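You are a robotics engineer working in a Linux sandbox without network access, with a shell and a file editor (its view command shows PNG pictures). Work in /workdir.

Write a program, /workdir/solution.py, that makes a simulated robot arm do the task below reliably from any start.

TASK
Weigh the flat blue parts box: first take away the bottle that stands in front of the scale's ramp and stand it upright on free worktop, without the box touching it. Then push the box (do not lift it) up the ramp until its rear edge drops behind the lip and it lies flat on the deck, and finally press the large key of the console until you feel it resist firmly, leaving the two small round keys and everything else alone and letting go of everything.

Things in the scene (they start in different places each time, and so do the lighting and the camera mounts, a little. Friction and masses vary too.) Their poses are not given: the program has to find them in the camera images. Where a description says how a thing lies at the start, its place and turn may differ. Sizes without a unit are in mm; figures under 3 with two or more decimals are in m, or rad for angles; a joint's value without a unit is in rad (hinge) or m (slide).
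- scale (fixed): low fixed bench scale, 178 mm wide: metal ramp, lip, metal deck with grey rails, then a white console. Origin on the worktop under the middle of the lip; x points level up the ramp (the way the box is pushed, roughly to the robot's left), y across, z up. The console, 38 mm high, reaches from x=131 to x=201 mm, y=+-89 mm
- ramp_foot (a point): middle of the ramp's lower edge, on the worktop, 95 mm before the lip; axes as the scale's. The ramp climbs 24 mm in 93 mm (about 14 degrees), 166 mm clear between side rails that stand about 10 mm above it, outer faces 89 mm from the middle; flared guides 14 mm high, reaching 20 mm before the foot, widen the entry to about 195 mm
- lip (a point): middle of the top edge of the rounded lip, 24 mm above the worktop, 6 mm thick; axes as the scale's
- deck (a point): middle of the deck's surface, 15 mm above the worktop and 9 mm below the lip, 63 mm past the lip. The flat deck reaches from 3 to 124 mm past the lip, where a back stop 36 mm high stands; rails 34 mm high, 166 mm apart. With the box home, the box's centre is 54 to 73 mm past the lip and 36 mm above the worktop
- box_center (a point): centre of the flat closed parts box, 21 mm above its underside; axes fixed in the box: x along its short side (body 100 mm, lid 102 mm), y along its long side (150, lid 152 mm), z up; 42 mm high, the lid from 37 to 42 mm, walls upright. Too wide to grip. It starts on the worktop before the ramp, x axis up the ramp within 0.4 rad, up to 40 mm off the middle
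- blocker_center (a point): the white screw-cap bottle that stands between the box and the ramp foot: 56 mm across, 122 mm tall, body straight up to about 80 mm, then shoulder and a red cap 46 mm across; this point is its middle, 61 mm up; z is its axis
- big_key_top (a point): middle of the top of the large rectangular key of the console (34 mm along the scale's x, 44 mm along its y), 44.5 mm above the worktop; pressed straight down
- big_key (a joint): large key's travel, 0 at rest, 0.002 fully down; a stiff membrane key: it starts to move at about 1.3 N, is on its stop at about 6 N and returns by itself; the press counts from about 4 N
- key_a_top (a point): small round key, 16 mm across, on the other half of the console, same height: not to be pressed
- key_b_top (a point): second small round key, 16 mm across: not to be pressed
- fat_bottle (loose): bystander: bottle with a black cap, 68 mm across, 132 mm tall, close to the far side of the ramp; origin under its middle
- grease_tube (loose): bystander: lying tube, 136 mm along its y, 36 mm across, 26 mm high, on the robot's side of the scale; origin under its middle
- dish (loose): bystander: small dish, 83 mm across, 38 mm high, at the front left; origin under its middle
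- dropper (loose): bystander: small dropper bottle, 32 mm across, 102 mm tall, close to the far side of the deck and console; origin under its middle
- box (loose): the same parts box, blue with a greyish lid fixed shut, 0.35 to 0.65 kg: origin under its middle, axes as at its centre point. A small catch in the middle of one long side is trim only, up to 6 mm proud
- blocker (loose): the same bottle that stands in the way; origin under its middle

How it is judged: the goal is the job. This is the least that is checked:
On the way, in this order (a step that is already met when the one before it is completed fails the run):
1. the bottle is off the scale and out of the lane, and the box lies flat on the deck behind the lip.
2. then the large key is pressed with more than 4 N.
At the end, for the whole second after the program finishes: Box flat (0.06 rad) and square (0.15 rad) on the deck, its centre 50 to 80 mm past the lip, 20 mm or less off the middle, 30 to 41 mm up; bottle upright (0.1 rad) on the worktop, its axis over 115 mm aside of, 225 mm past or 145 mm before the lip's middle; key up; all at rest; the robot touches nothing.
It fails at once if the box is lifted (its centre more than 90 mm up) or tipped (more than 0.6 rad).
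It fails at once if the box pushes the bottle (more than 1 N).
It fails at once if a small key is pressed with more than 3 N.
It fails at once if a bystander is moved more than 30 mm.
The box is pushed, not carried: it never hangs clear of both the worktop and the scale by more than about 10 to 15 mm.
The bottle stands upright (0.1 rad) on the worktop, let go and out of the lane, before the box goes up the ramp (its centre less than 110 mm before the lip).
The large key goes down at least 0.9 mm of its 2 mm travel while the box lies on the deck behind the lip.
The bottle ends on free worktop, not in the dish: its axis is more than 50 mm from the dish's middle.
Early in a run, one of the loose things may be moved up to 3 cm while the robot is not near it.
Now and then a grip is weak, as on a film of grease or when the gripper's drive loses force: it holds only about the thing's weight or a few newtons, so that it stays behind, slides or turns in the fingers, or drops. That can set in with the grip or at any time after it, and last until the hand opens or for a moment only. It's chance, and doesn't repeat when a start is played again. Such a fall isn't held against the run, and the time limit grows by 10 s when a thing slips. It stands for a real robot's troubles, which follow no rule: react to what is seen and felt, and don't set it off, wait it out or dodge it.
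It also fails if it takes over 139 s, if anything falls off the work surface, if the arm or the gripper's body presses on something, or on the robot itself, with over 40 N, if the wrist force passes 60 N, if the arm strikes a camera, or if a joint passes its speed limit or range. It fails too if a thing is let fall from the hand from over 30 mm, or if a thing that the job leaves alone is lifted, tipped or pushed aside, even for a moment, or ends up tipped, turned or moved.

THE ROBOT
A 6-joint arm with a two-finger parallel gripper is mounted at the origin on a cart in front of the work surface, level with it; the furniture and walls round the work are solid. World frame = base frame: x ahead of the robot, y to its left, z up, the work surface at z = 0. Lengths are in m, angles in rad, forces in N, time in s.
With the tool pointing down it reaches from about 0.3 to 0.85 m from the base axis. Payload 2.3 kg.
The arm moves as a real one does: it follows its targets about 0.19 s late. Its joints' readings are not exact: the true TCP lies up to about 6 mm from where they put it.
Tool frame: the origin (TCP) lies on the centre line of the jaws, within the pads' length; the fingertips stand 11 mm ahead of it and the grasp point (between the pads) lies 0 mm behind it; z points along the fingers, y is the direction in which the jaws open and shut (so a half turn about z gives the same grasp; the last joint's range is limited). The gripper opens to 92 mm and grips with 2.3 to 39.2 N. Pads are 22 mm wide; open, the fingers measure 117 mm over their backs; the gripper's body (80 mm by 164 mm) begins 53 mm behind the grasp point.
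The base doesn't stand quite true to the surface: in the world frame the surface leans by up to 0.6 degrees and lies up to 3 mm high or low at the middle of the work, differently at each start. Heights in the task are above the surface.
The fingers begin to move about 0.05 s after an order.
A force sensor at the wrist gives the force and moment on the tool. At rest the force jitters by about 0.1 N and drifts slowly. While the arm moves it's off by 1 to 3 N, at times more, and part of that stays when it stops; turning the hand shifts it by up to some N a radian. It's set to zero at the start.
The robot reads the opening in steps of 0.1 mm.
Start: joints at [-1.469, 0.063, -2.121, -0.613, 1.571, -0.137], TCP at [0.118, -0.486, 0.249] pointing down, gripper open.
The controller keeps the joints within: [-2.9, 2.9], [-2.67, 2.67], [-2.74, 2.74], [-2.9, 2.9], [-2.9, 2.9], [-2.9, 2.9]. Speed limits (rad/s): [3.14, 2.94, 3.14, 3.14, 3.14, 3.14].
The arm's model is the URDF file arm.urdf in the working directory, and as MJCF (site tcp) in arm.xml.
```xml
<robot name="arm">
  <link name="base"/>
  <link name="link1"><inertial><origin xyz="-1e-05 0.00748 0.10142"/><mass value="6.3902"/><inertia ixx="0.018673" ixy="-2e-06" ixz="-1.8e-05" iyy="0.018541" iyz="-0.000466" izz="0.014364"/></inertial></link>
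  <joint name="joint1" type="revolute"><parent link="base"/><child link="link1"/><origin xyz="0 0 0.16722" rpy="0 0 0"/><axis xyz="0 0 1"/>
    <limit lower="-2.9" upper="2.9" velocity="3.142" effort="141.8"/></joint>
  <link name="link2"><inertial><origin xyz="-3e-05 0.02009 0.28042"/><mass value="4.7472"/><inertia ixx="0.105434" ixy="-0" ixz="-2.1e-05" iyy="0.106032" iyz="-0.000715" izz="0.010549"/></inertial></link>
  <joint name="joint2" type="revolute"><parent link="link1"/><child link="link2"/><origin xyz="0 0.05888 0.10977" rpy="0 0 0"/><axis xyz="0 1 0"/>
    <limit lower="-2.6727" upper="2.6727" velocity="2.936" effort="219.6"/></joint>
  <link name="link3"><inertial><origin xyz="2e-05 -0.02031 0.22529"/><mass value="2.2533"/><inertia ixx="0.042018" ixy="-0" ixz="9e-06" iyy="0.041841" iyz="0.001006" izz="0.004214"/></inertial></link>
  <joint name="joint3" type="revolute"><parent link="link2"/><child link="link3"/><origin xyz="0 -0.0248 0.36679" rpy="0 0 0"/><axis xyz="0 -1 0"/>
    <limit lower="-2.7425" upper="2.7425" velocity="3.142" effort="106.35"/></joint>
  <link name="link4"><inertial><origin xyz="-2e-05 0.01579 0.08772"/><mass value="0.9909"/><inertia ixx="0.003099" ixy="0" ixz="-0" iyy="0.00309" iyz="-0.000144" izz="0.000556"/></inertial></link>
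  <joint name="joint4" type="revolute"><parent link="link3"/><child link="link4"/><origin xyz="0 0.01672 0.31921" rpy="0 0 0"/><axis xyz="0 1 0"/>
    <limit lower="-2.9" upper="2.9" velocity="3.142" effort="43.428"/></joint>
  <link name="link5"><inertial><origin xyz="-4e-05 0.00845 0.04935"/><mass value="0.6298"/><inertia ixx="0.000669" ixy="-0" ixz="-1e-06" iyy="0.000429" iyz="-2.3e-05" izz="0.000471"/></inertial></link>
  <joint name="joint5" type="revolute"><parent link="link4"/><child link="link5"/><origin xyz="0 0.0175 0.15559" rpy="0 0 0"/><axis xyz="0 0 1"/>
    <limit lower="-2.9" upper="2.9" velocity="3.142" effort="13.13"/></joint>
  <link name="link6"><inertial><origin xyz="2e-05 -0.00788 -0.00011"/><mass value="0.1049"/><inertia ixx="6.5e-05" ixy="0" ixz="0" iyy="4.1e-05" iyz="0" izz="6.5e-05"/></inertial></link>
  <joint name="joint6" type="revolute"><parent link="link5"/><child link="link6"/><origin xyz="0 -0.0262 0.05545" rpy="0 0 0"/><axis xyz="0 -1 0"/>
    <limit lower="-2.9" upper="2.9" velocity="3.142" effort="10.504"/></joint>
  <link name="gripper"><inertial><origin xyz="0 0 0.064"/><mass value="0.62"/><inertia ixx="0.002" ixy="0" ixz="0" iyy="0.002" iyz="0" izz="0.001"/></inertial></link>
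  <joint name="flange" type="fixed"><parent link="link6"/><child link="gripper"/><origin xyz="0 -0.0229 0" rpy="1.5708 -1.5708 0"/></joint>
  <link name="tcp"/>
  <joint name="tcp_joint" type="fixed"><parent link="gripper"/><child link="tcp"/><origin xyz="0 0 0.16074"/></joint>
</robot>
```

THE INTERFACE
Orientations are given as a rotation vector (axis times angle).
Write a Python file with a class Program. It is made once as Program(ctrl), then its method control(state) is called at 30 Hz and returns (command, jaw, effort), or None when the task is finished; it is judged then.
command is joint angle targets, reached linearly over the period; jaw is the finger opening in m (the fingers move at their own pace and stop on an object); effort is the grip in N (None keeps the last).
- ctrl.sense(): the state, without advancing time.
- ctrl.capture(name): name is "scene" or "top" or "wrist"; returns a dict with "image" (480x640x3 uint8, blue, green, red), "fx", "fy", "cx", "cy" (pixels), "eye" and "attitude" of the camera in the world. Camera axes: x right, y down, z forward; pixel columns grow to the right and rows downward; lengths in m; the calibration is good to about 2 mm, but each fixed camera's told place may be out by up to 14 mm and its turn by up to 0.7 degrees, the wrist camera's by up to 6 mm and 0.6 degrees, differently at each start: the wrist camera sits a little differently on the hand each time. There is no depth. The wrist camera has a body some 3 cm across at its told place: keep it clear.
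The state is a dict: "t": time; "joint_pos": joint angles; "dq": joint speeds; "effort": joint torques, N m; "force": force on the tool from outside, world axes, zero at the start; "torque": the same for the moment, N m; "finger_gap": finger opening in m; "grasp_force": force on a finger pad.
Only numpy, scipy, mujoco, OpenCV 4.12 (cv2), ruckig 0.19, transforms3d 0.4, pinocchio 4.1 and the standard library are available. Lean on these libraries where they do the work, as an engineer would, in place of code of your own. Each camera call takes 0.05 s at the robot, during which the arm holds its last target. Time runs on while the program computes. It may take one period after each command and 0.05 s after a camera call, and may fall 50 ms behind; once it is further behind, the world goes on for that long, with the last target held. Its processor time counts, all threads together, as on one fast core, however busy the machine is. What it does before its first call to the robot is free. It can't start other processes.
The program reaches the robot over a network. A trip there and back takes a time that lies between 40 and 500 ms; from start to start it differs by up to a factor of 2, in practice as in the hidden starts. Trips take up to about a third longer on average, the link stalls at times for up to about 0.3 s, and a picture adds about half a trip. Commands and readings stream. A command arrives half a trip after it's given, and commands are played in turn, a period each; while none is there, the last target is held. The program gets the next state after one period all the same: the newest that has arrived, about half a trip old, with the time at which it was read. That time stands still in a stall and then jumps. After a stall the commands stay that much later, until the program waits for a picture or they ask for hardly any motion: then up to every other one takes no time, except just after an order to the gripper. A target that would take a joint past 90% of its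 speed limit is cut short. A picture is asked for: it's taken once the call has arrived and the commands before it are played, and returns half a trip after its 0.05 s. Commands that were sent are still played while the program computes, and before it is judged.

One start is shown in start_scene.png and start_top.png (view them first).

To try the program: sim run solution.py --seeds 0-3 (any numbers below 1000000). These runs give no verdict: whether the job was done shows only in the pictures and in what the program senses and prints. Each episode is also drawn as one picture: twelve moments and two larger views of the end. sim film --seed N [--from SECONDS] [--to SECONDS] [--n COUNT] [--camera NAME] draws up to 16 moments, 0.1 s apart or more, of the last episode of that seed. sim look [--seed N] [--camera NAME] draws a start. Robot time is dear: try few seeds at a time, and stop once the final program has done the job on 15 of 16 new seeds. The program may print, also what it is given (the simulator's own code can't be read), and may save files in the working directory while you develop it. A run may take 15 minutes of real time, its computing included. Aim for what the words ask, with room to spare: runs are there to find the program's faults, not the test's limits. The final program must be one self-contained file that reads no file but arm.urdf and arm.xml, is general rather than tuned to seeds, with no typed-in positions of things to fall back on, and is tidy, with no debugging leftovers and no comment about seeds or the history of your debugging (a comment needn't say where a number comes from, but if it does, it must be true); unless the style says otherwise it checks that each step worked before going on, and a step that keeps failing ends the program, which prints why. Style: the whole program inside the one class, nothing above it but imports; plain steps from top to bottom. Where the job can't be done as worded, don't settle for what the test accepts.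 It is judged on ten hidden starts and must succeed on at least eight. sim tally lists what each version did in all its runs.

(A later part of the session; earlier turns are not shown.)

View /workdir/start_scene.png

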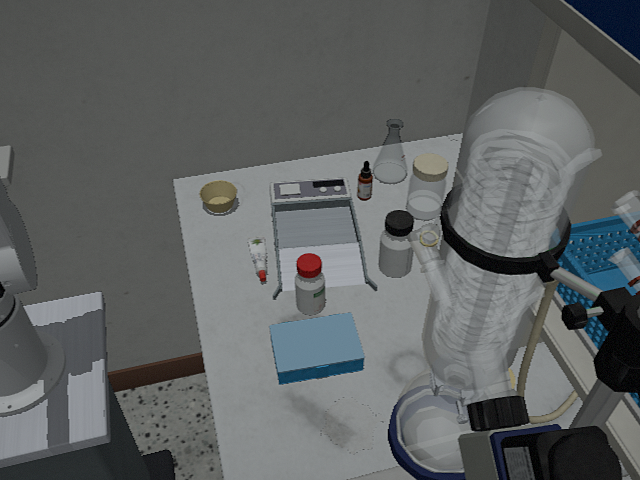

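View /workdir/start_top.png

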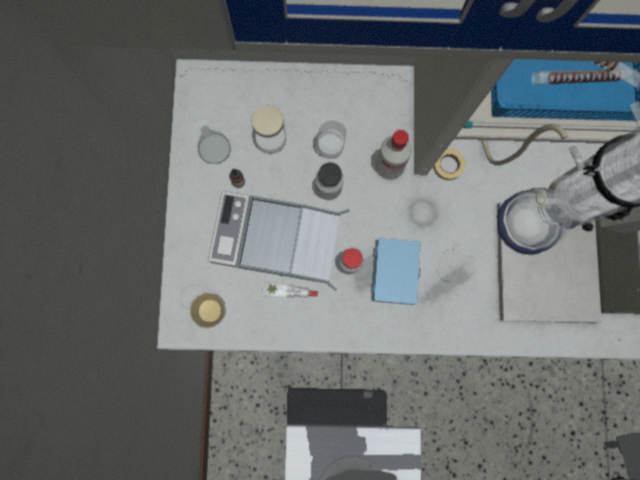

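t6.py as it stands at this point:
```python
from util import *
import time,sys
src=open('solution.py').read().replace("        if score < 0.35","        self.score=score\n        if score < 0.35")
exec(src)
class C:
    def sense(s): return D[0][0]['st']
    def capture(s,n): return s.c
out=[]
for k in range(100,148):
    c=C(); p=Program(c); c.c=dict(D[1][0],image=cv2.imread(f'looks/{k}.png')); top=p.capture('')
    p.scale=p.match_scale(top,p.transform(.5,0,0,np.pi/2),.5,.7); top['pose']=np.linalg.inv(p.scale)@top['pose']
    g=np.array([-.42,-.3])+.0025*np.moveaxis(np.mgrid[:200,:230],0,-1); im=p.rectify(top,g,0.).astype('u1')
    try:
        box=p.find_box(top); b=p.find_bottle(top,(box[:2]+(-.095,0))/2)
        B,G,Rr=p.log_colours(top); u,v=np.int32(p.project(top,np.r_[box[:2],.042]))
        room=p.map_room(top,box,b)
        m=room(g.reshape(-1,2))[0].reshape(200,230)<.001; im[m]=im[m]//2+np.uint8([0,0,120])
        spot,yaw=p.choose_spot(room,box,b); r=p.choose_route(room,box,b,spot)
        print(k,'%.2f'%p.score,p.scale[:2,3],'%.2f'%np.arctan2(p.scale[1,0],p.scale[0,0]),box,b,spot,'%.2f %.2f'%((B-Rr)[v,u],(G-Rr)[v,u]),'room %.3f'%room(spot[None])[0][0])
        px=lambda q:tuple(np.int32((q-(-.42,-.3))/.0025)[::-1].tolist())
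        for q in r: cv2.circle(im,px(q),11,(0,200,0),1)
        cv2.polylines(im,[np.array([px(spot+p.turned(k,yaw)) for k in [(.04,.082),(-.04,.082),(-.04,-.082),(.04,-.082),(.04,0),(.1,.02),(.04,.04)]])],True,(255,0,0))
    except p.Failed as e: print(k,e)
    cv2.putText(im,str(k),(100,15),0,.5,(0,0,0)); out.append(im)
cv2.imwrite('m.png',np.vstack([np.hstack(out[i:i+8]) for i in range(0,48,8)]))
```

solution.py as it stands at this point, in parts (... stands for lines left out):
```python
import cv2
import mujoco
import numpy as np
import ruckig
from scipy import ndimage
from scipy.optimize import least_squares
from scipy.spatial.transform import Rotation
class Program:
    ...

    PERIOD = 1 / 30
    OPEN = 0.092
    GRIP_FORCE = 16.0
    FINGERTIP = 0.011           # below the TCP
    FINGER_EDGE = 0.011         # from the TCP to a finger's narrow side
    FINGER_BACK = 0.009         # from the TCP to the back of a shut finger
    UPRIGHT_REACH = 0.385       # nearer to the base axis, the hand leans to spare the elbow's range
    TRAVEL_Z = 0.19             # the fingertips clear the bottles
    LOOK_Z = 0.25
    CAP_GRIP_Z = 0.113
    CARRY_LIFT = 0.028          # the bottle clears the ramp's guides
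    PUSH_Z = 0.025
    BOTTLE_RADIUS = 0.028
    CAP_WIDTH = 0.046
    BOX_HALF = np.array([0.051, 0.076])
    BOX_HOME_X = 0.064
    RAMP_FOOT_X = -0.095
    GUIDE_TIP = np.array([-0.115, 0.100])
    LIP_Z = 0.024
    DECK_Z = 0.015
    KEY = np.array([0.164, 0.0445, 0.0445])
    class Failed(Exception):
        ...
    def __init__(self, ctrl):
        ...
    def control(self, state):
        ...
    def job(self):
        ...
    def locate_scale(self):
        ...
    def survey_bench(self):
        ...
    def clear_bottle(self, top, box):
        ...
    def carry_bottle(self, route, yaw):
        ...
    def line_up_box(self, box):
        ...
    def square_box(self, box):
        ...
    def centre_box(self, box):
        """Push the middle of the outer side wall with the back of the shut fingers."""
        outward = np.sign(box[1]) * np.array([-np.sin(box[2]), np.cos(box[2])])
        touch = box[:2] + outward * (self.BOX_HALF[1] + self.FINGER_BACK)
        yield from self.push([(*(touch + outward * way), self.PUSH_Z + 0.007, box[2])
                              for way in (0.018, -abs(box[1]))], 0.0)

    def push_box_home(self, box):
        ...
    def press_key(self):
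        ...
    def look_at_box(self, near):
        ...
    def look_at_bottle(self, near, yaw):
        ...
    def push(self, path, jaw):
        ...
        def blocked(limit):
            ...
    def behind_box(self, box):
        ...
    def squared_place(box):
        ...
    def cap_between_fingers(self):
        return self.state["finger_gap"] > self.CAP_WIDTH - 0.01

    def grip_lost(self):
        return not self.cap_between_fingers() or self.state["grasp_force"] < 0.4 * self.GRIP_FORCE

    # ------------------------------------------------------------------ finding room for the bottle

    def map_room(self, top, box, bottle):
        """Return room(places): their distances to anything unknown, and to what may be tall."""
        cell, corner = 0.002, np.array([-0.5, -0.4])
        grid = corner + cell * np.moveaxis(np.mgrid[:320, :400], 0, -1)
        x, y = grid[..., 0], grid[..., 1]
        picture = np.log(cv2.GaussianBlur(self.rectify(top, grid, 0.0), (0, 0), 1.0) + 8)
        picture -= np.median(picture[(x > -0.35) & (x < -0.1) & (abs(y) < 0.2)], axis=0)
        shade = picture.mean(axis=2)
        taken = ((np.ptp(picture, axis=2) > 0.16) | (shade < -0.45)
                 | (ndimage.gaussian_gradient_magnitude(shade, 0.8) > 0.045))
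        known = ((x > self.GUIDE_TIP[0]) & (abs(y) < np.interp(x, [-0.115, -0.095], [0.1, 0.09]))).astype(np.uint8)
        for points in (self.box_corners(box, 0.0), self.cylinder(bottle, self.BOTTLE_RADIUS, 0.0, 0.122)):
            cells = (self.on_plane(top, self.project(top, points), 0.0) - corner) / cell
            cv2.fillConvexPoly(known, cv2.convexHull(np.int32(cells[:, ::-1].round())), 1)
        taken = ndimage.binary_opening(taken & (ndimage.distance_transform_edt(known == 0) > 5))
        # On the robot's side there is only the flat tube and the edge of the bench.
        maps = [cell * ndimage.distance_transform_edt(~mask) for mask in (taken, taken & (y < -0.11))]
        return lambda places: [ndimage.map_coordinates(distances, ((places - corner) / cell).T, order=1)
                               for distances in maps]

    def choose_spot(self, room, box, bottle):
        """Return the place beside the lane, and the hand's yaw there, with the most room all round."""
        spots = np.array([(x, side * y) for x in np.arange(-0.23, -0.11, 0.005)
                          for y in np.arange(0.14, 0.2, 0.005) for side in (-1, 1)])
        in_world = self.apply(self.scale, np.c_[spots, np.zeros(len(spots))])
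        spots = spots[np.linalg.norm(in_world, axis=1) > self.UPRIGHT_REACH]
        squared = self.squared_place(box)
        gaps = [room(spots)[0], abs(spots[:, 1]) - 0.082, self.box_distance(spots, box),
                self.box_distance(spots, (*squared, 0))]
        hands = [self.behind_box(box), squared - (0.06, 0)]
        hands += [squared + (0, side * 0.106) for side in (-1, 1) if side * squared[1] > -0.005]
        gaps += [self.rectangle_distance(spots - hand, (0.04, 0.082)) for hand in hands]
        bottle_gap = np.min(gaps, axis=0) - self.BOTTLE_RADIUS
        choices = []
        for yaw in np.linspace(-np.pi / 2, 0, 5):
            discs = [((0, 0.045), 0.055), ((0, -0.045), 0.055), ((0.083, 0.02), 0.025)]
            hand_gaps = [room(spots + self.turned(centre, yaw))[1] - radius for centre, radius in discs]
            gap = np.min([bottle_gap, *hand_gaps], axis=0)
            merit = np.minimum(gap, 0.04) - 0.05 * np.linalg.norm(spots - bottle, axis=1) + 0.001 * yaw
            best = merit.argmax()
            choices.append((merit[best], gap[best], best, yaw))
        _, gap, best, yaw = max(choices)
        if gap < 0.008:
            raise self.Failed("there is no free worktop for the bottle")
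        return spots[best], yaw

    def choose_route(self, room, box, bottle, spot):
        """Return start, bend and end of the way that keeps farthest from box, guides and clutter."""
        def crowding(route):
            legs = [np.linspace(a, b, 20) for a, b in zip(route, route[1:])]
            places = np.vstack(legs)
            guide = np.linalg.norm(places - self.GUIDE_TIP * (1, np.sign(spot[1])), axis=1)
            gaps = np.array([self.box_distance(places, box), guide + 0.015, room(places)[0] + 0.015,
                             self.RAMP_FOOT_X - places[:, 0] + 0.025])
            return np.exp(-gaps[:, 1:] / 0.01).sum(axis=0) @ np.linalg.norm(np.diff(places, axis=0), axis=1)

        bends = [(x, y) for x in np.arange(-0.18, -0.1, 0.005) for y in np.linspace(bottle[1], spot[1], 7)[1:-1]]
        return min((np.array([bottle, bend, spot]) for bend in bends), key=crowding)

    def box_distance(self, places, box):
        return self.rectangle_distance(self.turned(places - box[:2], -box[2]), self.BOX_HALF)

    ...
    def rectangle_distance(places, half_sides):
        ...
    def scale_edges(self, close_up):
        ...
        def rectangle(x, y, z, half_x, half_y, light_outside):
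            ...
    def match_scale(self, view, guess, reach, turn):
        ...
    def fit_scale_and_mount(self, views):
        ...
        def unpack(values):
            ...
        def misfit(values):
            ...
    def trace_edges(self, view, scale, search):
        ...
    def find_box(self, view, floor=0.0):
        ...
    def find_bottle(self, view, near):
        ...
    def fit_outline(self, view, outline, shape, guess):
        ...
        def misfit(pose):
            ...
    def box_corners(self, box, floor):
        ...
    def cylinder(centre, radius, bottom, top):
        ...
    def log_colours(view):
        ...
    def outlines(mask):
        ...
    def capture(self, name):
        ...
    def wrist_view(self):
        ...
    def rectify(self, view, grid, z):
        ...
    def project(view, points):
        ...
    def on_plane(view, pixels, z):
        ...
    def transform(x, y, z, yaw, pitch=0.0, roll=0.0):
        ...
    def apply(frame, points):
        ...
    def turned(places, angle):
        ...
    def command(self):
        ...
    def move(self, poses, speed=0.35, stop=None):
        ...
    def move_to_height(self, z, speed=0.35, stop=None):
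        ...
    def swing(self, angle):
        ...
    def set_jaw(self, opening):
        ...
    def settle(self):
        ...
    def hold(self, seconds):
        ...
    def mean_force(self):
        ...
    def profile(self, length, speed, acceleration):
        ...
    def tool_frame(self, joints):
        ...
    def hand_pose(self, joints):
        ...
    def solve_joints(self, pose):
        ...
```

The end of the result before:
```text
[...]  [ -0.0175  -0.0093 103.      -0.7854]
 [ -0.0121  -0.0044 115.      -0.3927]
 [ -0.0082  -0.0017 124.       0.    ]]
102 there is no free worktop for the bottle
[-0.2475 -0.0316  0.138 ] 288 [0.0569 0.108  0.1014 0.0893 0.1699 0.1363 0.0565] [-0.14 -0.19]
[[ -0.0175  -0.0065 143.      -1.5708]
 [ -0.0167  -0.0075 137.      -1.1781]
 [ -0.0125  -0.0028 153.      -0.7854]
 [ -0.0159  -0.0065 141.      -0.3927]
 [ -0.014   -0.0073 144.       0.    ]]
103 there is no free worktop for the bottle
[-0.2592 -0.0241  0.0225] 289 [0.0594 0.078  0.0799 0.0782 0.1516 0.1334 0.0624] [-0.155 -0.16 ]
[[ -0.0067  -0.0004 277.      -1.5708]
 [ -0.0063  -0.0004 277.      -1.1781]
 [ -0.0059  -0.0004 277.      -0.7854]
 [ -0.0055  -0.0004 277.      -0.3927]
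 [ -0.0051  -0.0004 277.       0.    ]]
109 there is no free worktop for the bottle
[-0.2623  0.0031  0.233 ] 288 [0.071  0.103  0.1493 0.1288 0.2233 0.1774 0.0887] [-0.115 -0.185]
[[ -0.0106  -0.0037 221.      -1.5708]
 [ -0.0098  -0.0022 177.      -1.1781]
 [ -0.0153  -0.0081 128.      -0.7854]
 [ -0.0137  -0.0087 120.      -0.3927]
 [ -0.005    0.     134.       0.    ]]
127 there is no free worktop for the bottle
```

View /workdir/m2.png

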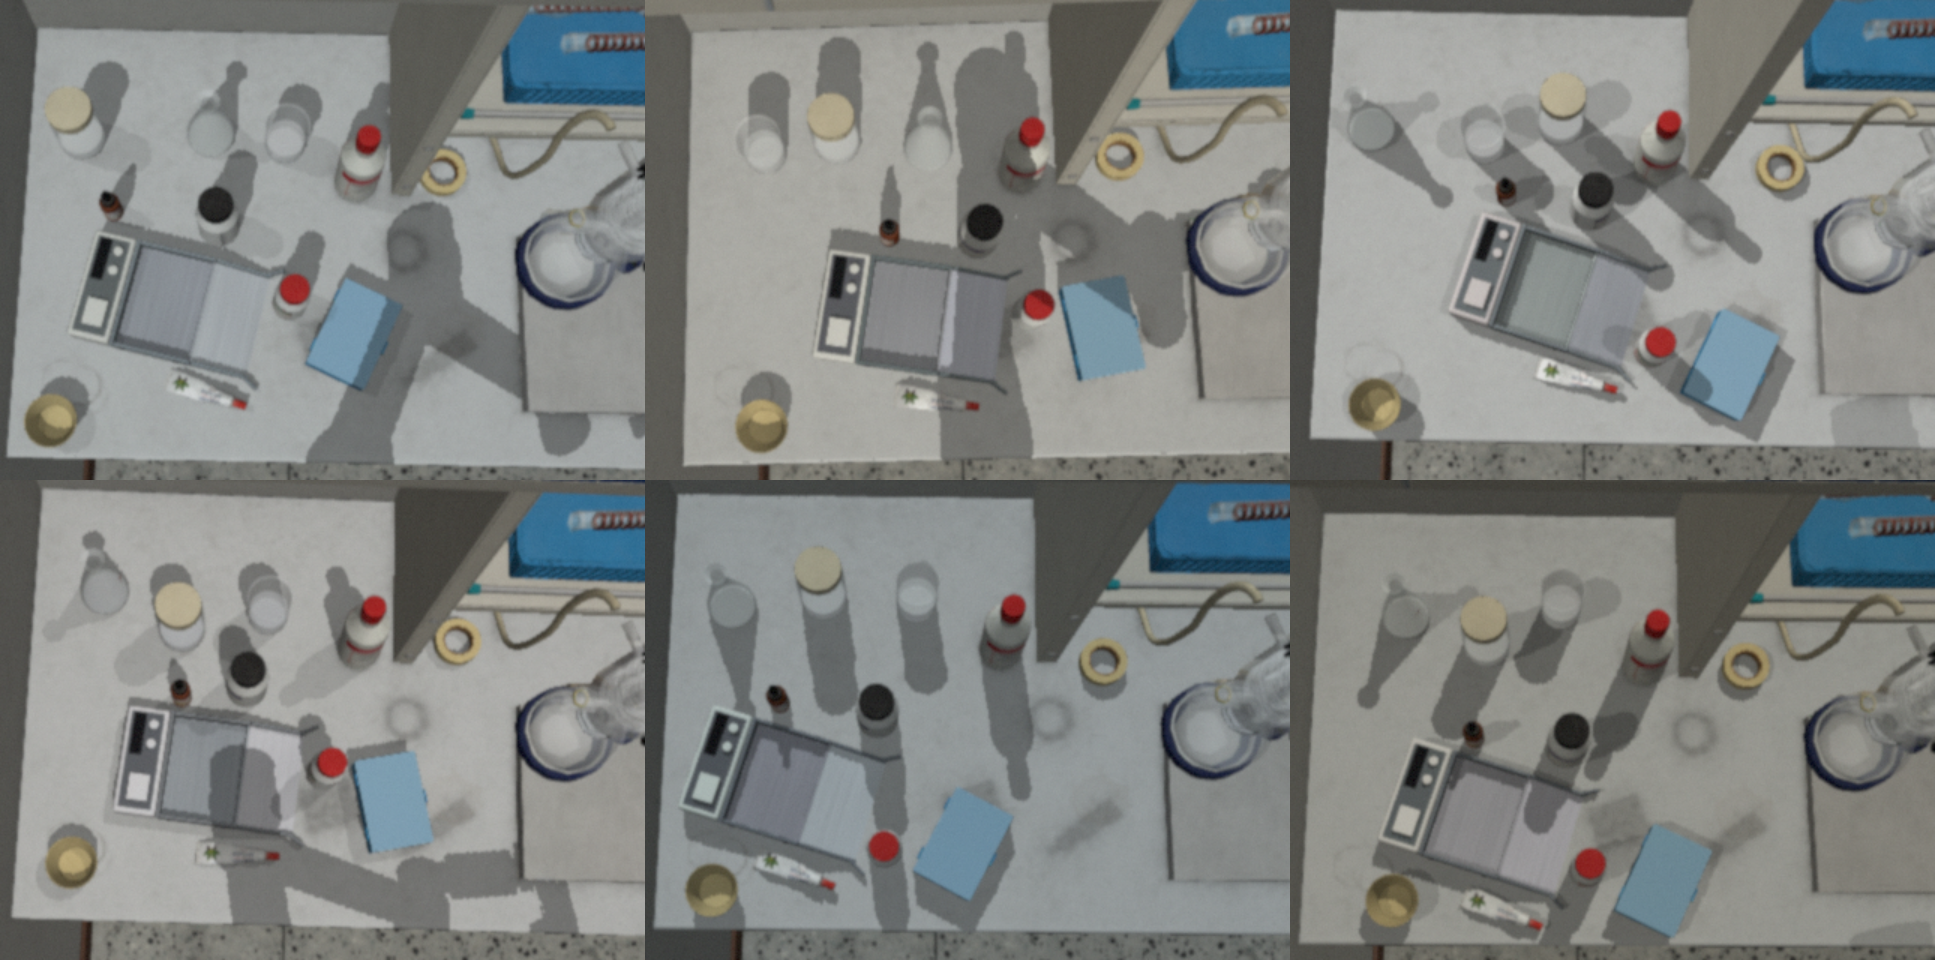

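```bash
cd /workdir; python - <<'E'
s=open('solution.py').read()
def rep(a,b):
    global s
    assert s.count(a)==1,a
    s=s.replace(a,b)
def func(name,nxt,new):
    global s
    a=s.index("    def "+name); b=s.index(nxt,a+5); s=s[:a]+new+s[b:]
func("map_room","    def choose_route",'''    def map_room(self, top, box, bottle):
        """Return room(places, tall): the distances to sure obstacles and to possible ones, shadows included."""
        cell, corner = 0.002, np.array([-0.5, -0.4])
        grid = corner + cell * np.moveaxis(np.mgrid[:320, :400], 0, -1)
        x, y = grid[..., 0], grid[..., 1]
        known = np.uint8((x > self.GUIDE_TIP[0]) & (abs(y) < np.interp(x, [-0.115, -0.09], [0.104, 0.09])))
        for points in (self.box_corners(box, 0.0), self.cylinder(bottle, self.BOTTLE_RADIUS, 0.0, 0.122)):
            cells = (self.on_plane(top, self.project(top, points), 0.0) - corner) / cell
            cv2.fillConvexPoly(known, cv2.convexHull(np.int32(cells[:, ::-1].round())), 1)
        unknown = ndimage.distance_transform_edt(known == 0) > 5

        picture = np.log(cv2.GaussianBlur(self.rectify(top, grid, 0.0), (0, 0), 1.0) + 8)
        around = picture[unknown & (x > -0.35) & (x < -0.1) & (y > -0.22) & (y < 0.12)]
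        lit = around.sum(axis=1) >= np.percentile(around.sum(axis=1), 70)
        picture -= around[lit].mean(axis=0)
        shade = picture.mean(axis=2)
        sure = ndimage.binary_opening(unknown & ((np.ptp(picture, axis=2) > 0.16) | (shade < -0.95)))
        edges = ndimage.gaussian_gradient_magnitude(shade, 0.8) > 0.045
        possible = sure | ndimage.binary_opening(unknown & (edges | (shade < -0.45)))
        # Grey parts next to a coloured or black one are taken to belong to the same thing.
        sure = possible & (ndimage.distance_transform_edt(~sure) * cell < 0.03)
        # Tall things stand beyond the lane; on the robot's side are the flat tube and the bench's edge.
        maps = {tall: [cell * ndimage.distance_transform_edt(~(mask & zone)) for mask in (sure, possible)]
                for tall, zone in [(False, True), (True, y < -0.125)]}

        def room(places, tall=False):
            cells = np.moveaxis((places - corner) / cell, -1, 0)
            return np.array([ndimage.map_coordinates(distances, cells, order=1) for distances in maps[tall]])

        return room

    def choose_spot(self, room, box, bottle):
        """Return the place beside the lane, and the hand's yaw there, with the most room all round."""
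        spots = np.array([(x, side * y, 0) for x in np.arange(-0.23, -0.11, 0.005)
                          for y in np.arange(0.14, 0.2, 0.005) for side in (-1, 1)])
        spots = spots[np.linalg.norm(self.apply(self.scale, spots), axis=1) > self.UPRIGHT_REACH, :2]
        squared = self.squared_place(box)
        pushes = [self.behind_box(box), squared - (0.06, 0)]
        pushes += [squared + (0, side * 0.106) for side in (-1, 1) if side * squared[1] > -0.005]
        to_work = np.min([self.box_distance(spots, box), self.box_distance(spots, (*squared, 0)),
                          *(self.rectangle_distance(spots - hand, self.HAND_HALF) for hand in pushes)], axis=0)
        bottle_gap = np.minimum(room(spots), to_work) - self.BOTTLE_RADIUS
        body = [self.HAND_HALF * (i, j) for i in np.linspace(-1, 1, 5) for j in np.linspace(-1, 1, 9)]
        camera = [(x, y) for x in (0.06, 0.08, 0.1) for y in (0, 0.02, 0.04)]
        choices = []
        for yaw in np.linspace(-np.pi / 2, 0, 5):
            hand_gap = room(spots[:, None] + self.turned(body + camera, yaw), tall=True).min(axis=2)
            gap, cautious_gap = np.clip(np.minimum(bottle_gap, hand_gap), 0, 0.04)
            merit = gap + 0.7 * cautious_gap - 0.05 * np.linalg.norm(spots - bottle, axis=1) + 0.001 * yaw
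            best = merit.argmax()
            choices.append((merit[best], gap[best], best, yaw))
        _, gap, best, yaw = max(choices)
        if gap < 0.008:
            raise self.Failed("there is no free worktop for the bottle")
        return spots[best], yaw

''')
rep("    UPRIGHT_REACH =","    HAND_HALF = np.array([0.040, 0.082])\n    UPRIGHT_REACH =")
open('solution.py','w').write(s)
t=open('t6.py').read()
t=t.replace("exec(src)","exec(src.replace('        if gap < 0.008','        self.gap=gap\\n        if gap < 0.008'))").replace("'room %.3f'%room(spot[None])[0][0]","room(spot[None]).ravel(),'gap %.3f'%p.gap")
t=t.replace("m=room(g.reshape(-1,2))[0].reshape(200,230)<.001; im[m]=im[m]//2+np.uint8([0,0,120])","m,n=room(g)<.001; n&=~m; im[m]=im[m]//2+np.uint8([0,0,120]); im[n]=im[n]//2+np.uint8([0,110,120])")
open('t6.py','w').write(t)
E
python t6.py | awk '{print $1,$(NF-3),$(NF-2),$(NF-1),$NF}' | column -c 200
```

View /workdir/m.png

```text
bash: column: command not found
```

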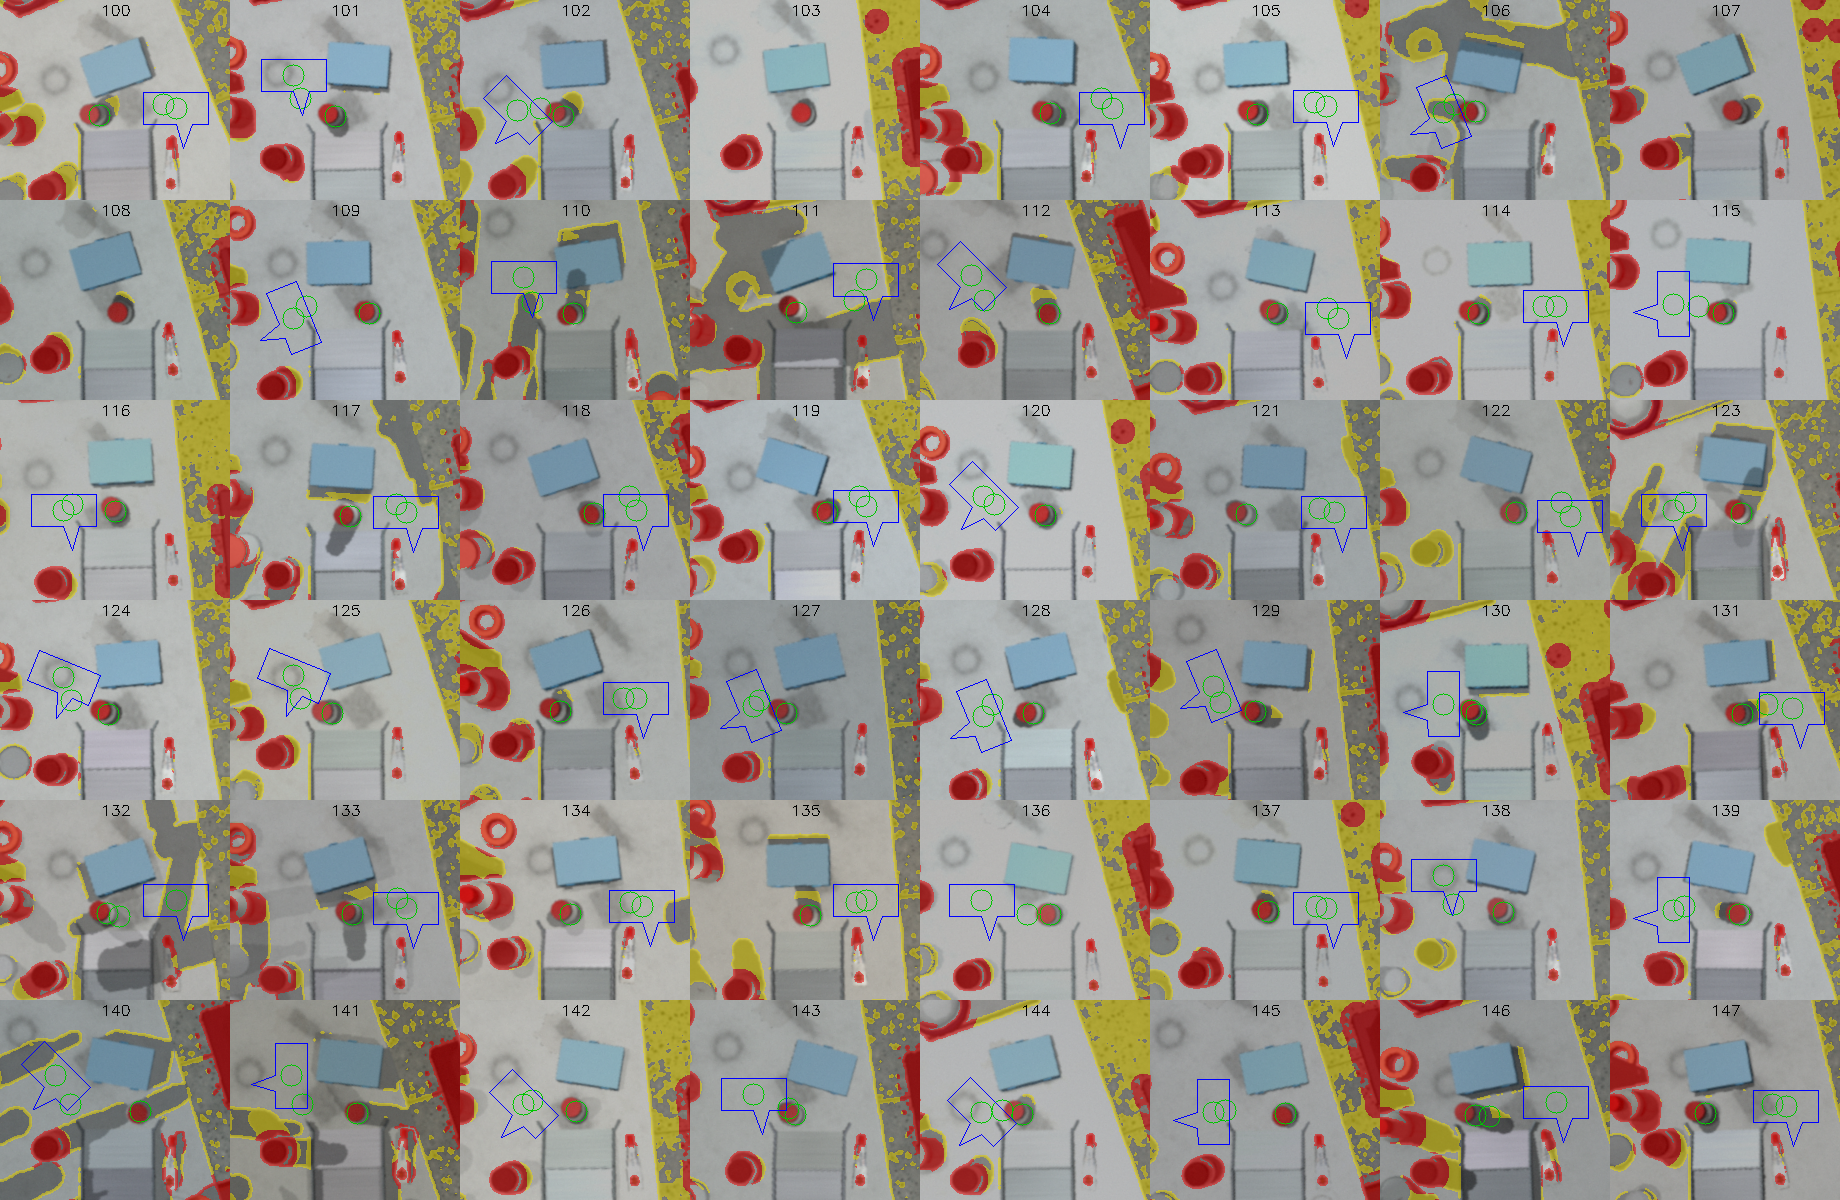

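```bash
cd /workdir; sed -i 's/shade < -0.95/shade < -0.8/' solution.py; python - <<'E'
t=open('t6.py').read().replace("range(100,148)","(103,107,108)").replace("exec(src.","exec(src.replace('        body = [','        i=bottle_gap[0].argmax(); print(box,spots[i],bottle_gap[:,i],room(spots[i:i+1],True).T)\\n        body = [').replace('        _, gap, best','        print(np.array(choices))\\n        _, gap, best').")
t=t[:t.index("cv2.imwrite")]+"cv2.imwrite('m.png',cv2.resize(np.hstack(out),None,fx=2.5,fy=2.5))"
exec(t)
E
```

```text
[-0.2475 -0.0316  0.138 ] [-0.14 -0.19] [0.0285 0.0285] [[0.0569 0.0569]]
[[ -0.008    0.     228.      -1.5708]
 [ -0.0076   0.     228.      -1.1781]
 [ -0.0065   0.0013 161.      -0.7854]
 [ -0.0068   0.     228.      -0.3927]
 [ -0.0064   0.     228.       0.    ]]
103 there is no free worktop for the bottle
[-0.2554 -0.0378  0.3653] [-0.135 -0.165] [0.0232 0.022 ] [[0.0533 0.05  ]]
[[ -0.0096   0.     228.      -1.5708]
 [ -0.0092   0.     228.      -1.1781]
 [ -0.0088   0.     228.      -0.7854]
 [ -0.0084   0.     228.      -0.3927]
 [ -0.008    0.     228.       0.    ]]
107 there is no free worktop for the bottle
[-0.2626 -0.0327  0.2957] [-0.14  -0.195] [0.027 0.027] [[0.055 0.055]]
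[[ -0.009    0.     228.      -1.5708]
 [ -0.0086   0.     228.      -1.1781]
 [ -0.0039   0.0032 160.      -0.7854]
 [ -0.0078   0.     228.      -0.3927]
 [ -0.0074   0.     228.       0.    ]]
108 there is no free worktop for the bottle
```

```bash
cd /workdir; python - <<'E'
s=open('solution.py').read()
def rep(a,b):
    global s
    assert s.count(a)==1,a
    s=s.replace(a,b)
rep("room(places, tall):","room(places, part):")
rep('''        # Tall things stand beyond the lane; on the robot's side are the flat tube and the bench's edge.
        maps = {tall: [cell * ndimage.distance_transform_edt(~(mask & zone)) for mask in (sure, possible)]
                for tall, zone in [(False, True), (True, y < -0.125)]}
''','''        # Holding the cap, the fingers pass over the tube and the bench's edge on the robot's side,
        # and the hand's body also over the bottles beside the scale.
        far_side = y < -0.125
        zones = {"bottle": True, "fingers": far_side, "body": far_side & ((x < self.RAMP_FOOT_X) | (y < -0.235))}
        maps = {part: [cell * ndimage.distance_transform_edt(~(mask & zone)) for mask in (sure, possible)]
                for part, zone in zones.items()}
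''')
rep("tall=False",'part="bottle"'); rep("maps[tall]","maps[part]")
rep('''            hand_gap = room(spots[:, None] + self.turned(body + camera, yaw), tall=True).min(axis=2)
            gap, cautious_gap = np.clip(np.minimum(bottle_gap, hand_gap), 0, 0.04)
''','''            hand_gaps = [room(spots[:, None] + self.turned(points, yaw), part).min(axis=2)
                         for part, points in [("body", body + camera), ("fingers", [(0, -0.06), (0, 0.06)])]]
            gap, cautious_gap = np.clip(np.min([bottle_gap, *hand_gaps], axis=0), 0, 0.04)
''')
open('solution.py','w').write(s)
E
python t6.py | awk '{printf "%s:%s  ", $1,$NF}'
```

View /workdir/m.png

```text
100:0.040  101:0.038  102:0.039  103:0.026  104:0.040  105:0.040  106:0.040  107:0.009  108:0.026  109:0.024  110:0.040  111:0.040  112:0.040  113:0.040  114:0.028  115:0.040  116:0.040  117:0.036  118:0.040  119:0.032  120:0.029  121:0.037  122:0.035  123:0.040  124:0.022  125:0.029  126:0.040  127:0.040  128:0.040  129:0.040  130:0.040  131:0.032  132:0.040  133:0.040  134:0.028  135:0.040  136:0.040  137:0.034  138:0.018  139:0.040  140:0.040  141:0.038  142:0.040  143:0.040  144:0.038  145:0.040  146:0.040  147:0.040
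```

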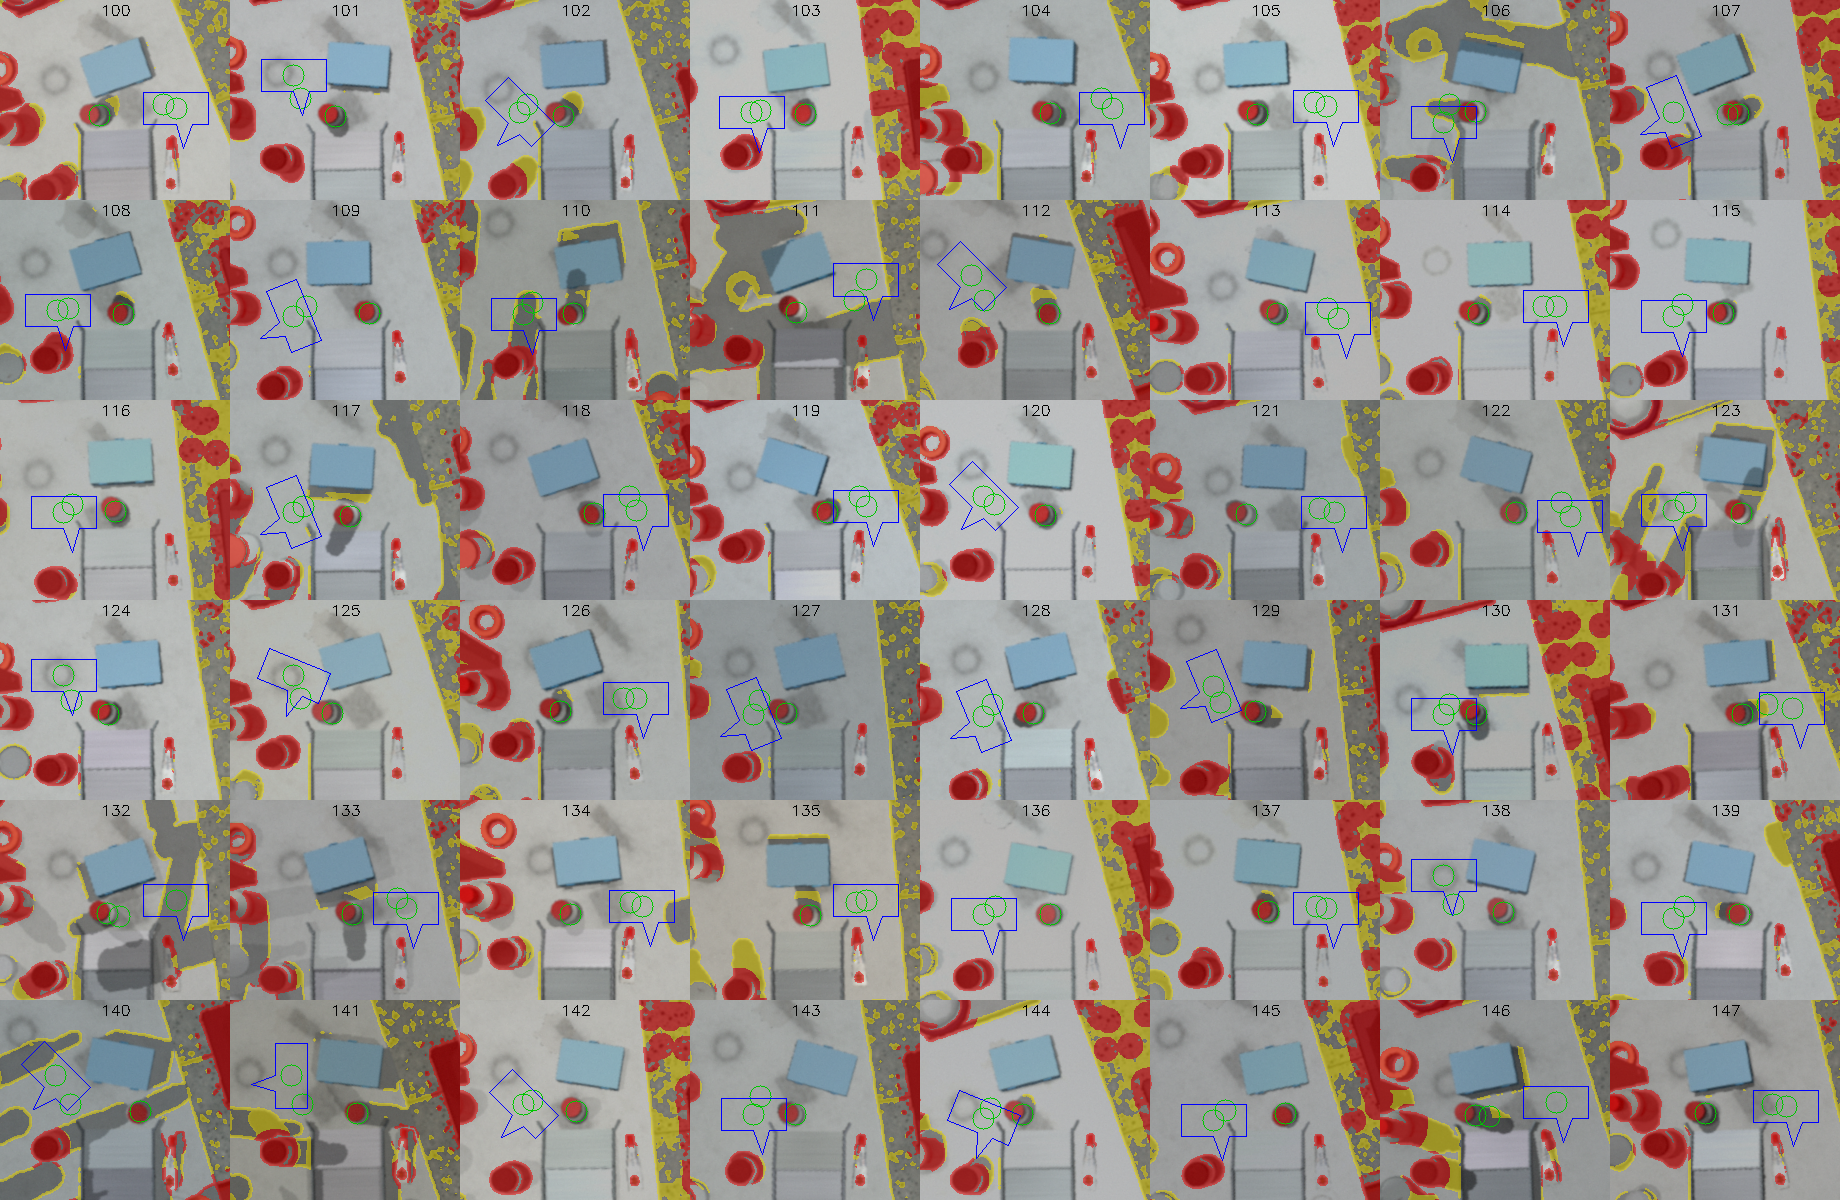

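```bash
cd /workdir; python - <<'E'
s=open('solution.py').read()
def rep(a,b):
    global s
    assert s.count(a)==1,a
    s=s.replace(a,b)
rep("self.PUSH_Z + 0.007, box[2])","self.PUSH_Z + 0.007, 0)")
rep("[squared + (0, side * 0.106) for side in (-1, 1) if","[squared + self.turned((0, side * 0.11), 0.3 * box[2])\n                   for side in (-1, 1) if")
rep("gap < 0.008","gap < 0.005")
open('solution.py','w').write(s)
E
cat solution.py wrap.py > dev.py; sim run dev.py --seeds 7,106,107,140,143
```

```text
seed 7: ran (83.62 s, 0.95 s of it while the program computed)
  peaks (forces smoothed over 0.04 s; joint_speed as a share of its limit): {'wrist_N': 13.62, 'joint_speed': 0.61}
  printed:
    10.1 scale [0.5382 0.2189 0.001 ] [ 1.2966 -0.0007 -0.0002] mount [ 0.0007 -0.0003  0.0005] [0.0029 0.0005 0.0028]
    16.9 box [-0.2579  0.0304  0.2191] 1.00
    18.8 box [-0.2537  0.0354  0.2264] 1.00
    18.8 cap [-0.1337 -0.0057] 1.00
    18.8 box [-0.2579  0.0304  0.2191] 1.00
    18.8 spot [-0.135 -0.14 ] 0.0
    20.8 cap [-0.1295 -0.0031] 1.00
    35.5 cap [-0.1344 -0.1411] 1.00
    37.9 box [-0.2538  0.0354  0.2261] 1.00
    43.7 pushed 0.092 [-0.2977  0.0297  0.025   0.    ] maxF 2.6
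    45.1 box [-0.2331  0.0266  0.0516] 0.99
    50.9 pushed 0.0 [-0.2361  0.0849  0.032   0.    ] maxF 3.2
    52.4 box [-0.234   0.0015  0.0203] 1.00
    64.4 pushed 0.092 [0.002 0.    0.049 0.   ] maxF 4.9
    65.8 box [ 0.0633 -0.0005  0.005 ] 0.89
    82.0 key force 11.5 tip z 0.0422
    Done: bottle set aside, box on the deck, large key pressed.
    data/r345002.pkl
seed 106: ran (89.46 s, 1.0 s of it while the program computed)
  peaks (forces smoothed over 0.04 s; joint_speed as a share of its limit): {'wrist_N': 17.9, 'joint_speed': 0.59}
  printed:
    10.9 scale [0.555  0.1694 0.0012] [ 1.3596  0.     -0.0001] mount [0.0002 0.0011 0.0011] [ 0.001   0.0006 -0.0008]
    17.7 box [-0.245  -0.0098 -0.2321] 1.00
    19.9 box [-0.2441 -0.0193 -0.2195] 0.97
    19.9 cap [-0.1372 -0.0421] 1.00
    19.9 box [-0.245  -0.0098 -0.2321] 1.00
    19.9 spot [-0.165  0.14 ] 0.0
    22.0 cap [-0.1356 -0.0499] 1.00
    39.5 cap [-0.1648  0.1384] 1.00
    42.2 box [-0.2442 -0.0194 -0.2177] 0.99
    48.1 pushed 0.092 [-0.2888 -0.0139  0.025   0.    ] maxF 1.7
    49.4 box [-0.2236 -0.0102 -0.0652] 1.00
    55.0 pushed 0.0 [-0.2285 -0.0848  0.032   0.    ] maxF 1.5
    56.5 box [-0.2235  0.0004 -0.0572] 1.00
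    68.6 pushed 0.092 [0.002 0.    0.049 0.   ] maxF 4.7
    69.9 box [ 0.063   0.0014 -0.001 ] 0.92
    87.8 key force 12.3 tip z 0.0397
    Done: bottle set aside, box on the deck, large key pressed.
    data/r312554.pkl
seed 107: ran (89.46 s, 0.98 s of it while the program computed)
  peaks (forces smoothed over 0.04 s; joint_speed as a share of its limit): {'wrist_N': 16.72, 'joint_speed': 0.61}
  printed:
    11.1 scale [ 0.5457  0.1113 -0.0032] [ 1.4377  0.0005 -0.    ] mount [-0.0002  0.0016 -0.0014] [ 0.0038 -0.0004 -0.0019]
    18.1 box [-0.2557 -0.0258  0.3309] 1.00
    20.5 box [-0.2527 -0.0229  0.3458] 0.94
    20.5 cap [-0.1341  0.0294] 1.00
    20.5 box [-0.2557 -0.0258  0.3309] 1.00
    20.5 spot [-0.185  0.14 ] 0.0
    22.9 cap [-0.1338  0.0316] 1.00
    39.4 cap [-0.1855  0.1377] 1.00
    42.1 box [-0.2528 -0.023   0.3458] 1.00
    48.7 pushed 0.092 [-0.2871 -0.0316  0.025   0.    ] maxF 2.5
    50.0 box [-0.219  -0.0371  0.1166] 0.90
    56.3 pushed 0.0 [-0.2134 -0.0847  0.032   0.    ] maxF 3.1
    57.8 box [-0.2218  0.0019  0.0766] 1.00
    69.7 pushed 0.092 [0.002 0.    0.049 0.   ] maxF 3.9
    71.0 box [ 0.0627 -0.0023  0.0046] 0.90
    87.7 key force 13.5 tip z 0.0426
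    Done: bottle set aside, box on the deck, large key pressed.
    data/r334659.pkl
seed 140: ran (93.66 s, 1.0 s of it while the program computed)
  peaks (forces smoothed over 0.04 s; joint_speed as a share of its limit): {'wrist_N': 15.39, 'joint_speed': 0.62}
  printed:
    11.2 scale [ 0.5366  0.2219 -0.0012] [ 1.2936  0.0014 -0.0001] mount [ 0.0015  0.0016 -0.0002] [ 0.0018  0.0007 -0.0011]
    18.3 box [-0.2535  0.0061 -0.1943] 1.00
    20.5 box [-0.2511  0.0118 -0.1949] 0.95
    20.5 cap [-0.1366  0.0527] 1.00
    20.5 box [-0.2535  0.0061 -0.1943] 1.00
    20.5 spot [-0.225 -0.14 ] -1.5707963267948966
    23.5 cap [-0.1344  0.057 ] 1.00
    42.1 cap [-0.2252 -0.1399] 1.00
    45.0 box [-0.2511  0.0118 -0.1954] 0.96
    51.0 pushed 0.092 [-0.2975  0.0168  0.025   0.    ] maxF 2.0
    52.4 box [-0.2331  0.0195 -0.0642] 0.89
    58.3 pushed 0.0 [-0.2289  0.0849  0.032   0.    ] maxF 3.6
    60.0 box [-0.2333  0.0007 -0.0412] 0.99
    72.2 pushed 0.092 [0.002 0.    0.049 0.   ] maxF 5.5
    73.7 box [0.0627 0.001  0.0025] 0.88
    92.0 key force 12.3 tip z 0.0397
    Done: bottle set aside, box on the deck, large key pressed.
    data/r354102.pkl
seed 143: ran (82.87 s, 0.92 s of it while the program computed)
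  peaks (forces smoothed over 0.04 s; joint_speed as a share of its limit): {'wrist_N': 14.31, 'joint_speed': 0.62}
  printed:
    10.0 scale [ 0.5123  0.1675 -0.0024] [ 1.4135  0.0004 -0.0003] mount [-0.0004 -0.0007 -0.0016] [ 0.0005 -0.0004  0.0008]
    16.6 box [-0.2543  0.0348 -0.2811] 1.00
    18.6 box [-0.2469  0.0316 -0.2652] 0.77
    18.6 cap [-0.1406 -0.0379] 1.00
    18.6 box [-0.2543  0.0348 -0.2811] 1.00
    18.6 spot [-0.14 -0.14] 0.0
    20.6 cap [-0.1337 -0.038 ] 1.00
    35.2 cap [-0.1401 -0.141 ] 1.00
    37.5 box [-0.2472  0.0316 -0.2655] 0.79
    43.6 pushed 0.092 [-0.2879  0.0383  0.025   0.    ] maxF 2.5
    44.8 box [-0.2214  0.0433 -0.0726] 0.81
    51.1 pushed 0.0 [-0.2183  0.0849  0.032   0.    ] maxF 3.8
    52.6 box [-0.2212  0.0003 -0.03  ] 0.80
    64.1 pushed 0.092 [0.002 0.    0.049 0.   ] maxF 5.3
    65.4 box [0.0634 0.0013 0.0054] 1.00
    81.3 key force 12.4 tip z 0.0434
    Done: bottle set aside, box on the deck, large key pressed.
    data/r364350.pkl
seed 7 drawn, picture: /workdir/pics/film_24_7.png
seed 106 drawn, picture: /workdir/pics/film_24_106.png
seed 107 drawn, picture: /workdir/pics/film_24_107.png
seed 140 drawn, picture: /workdir/pics/film_24_140.png
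seed 143 drawn, picture: /workdir/pics/film_24_143.png
5 run
```

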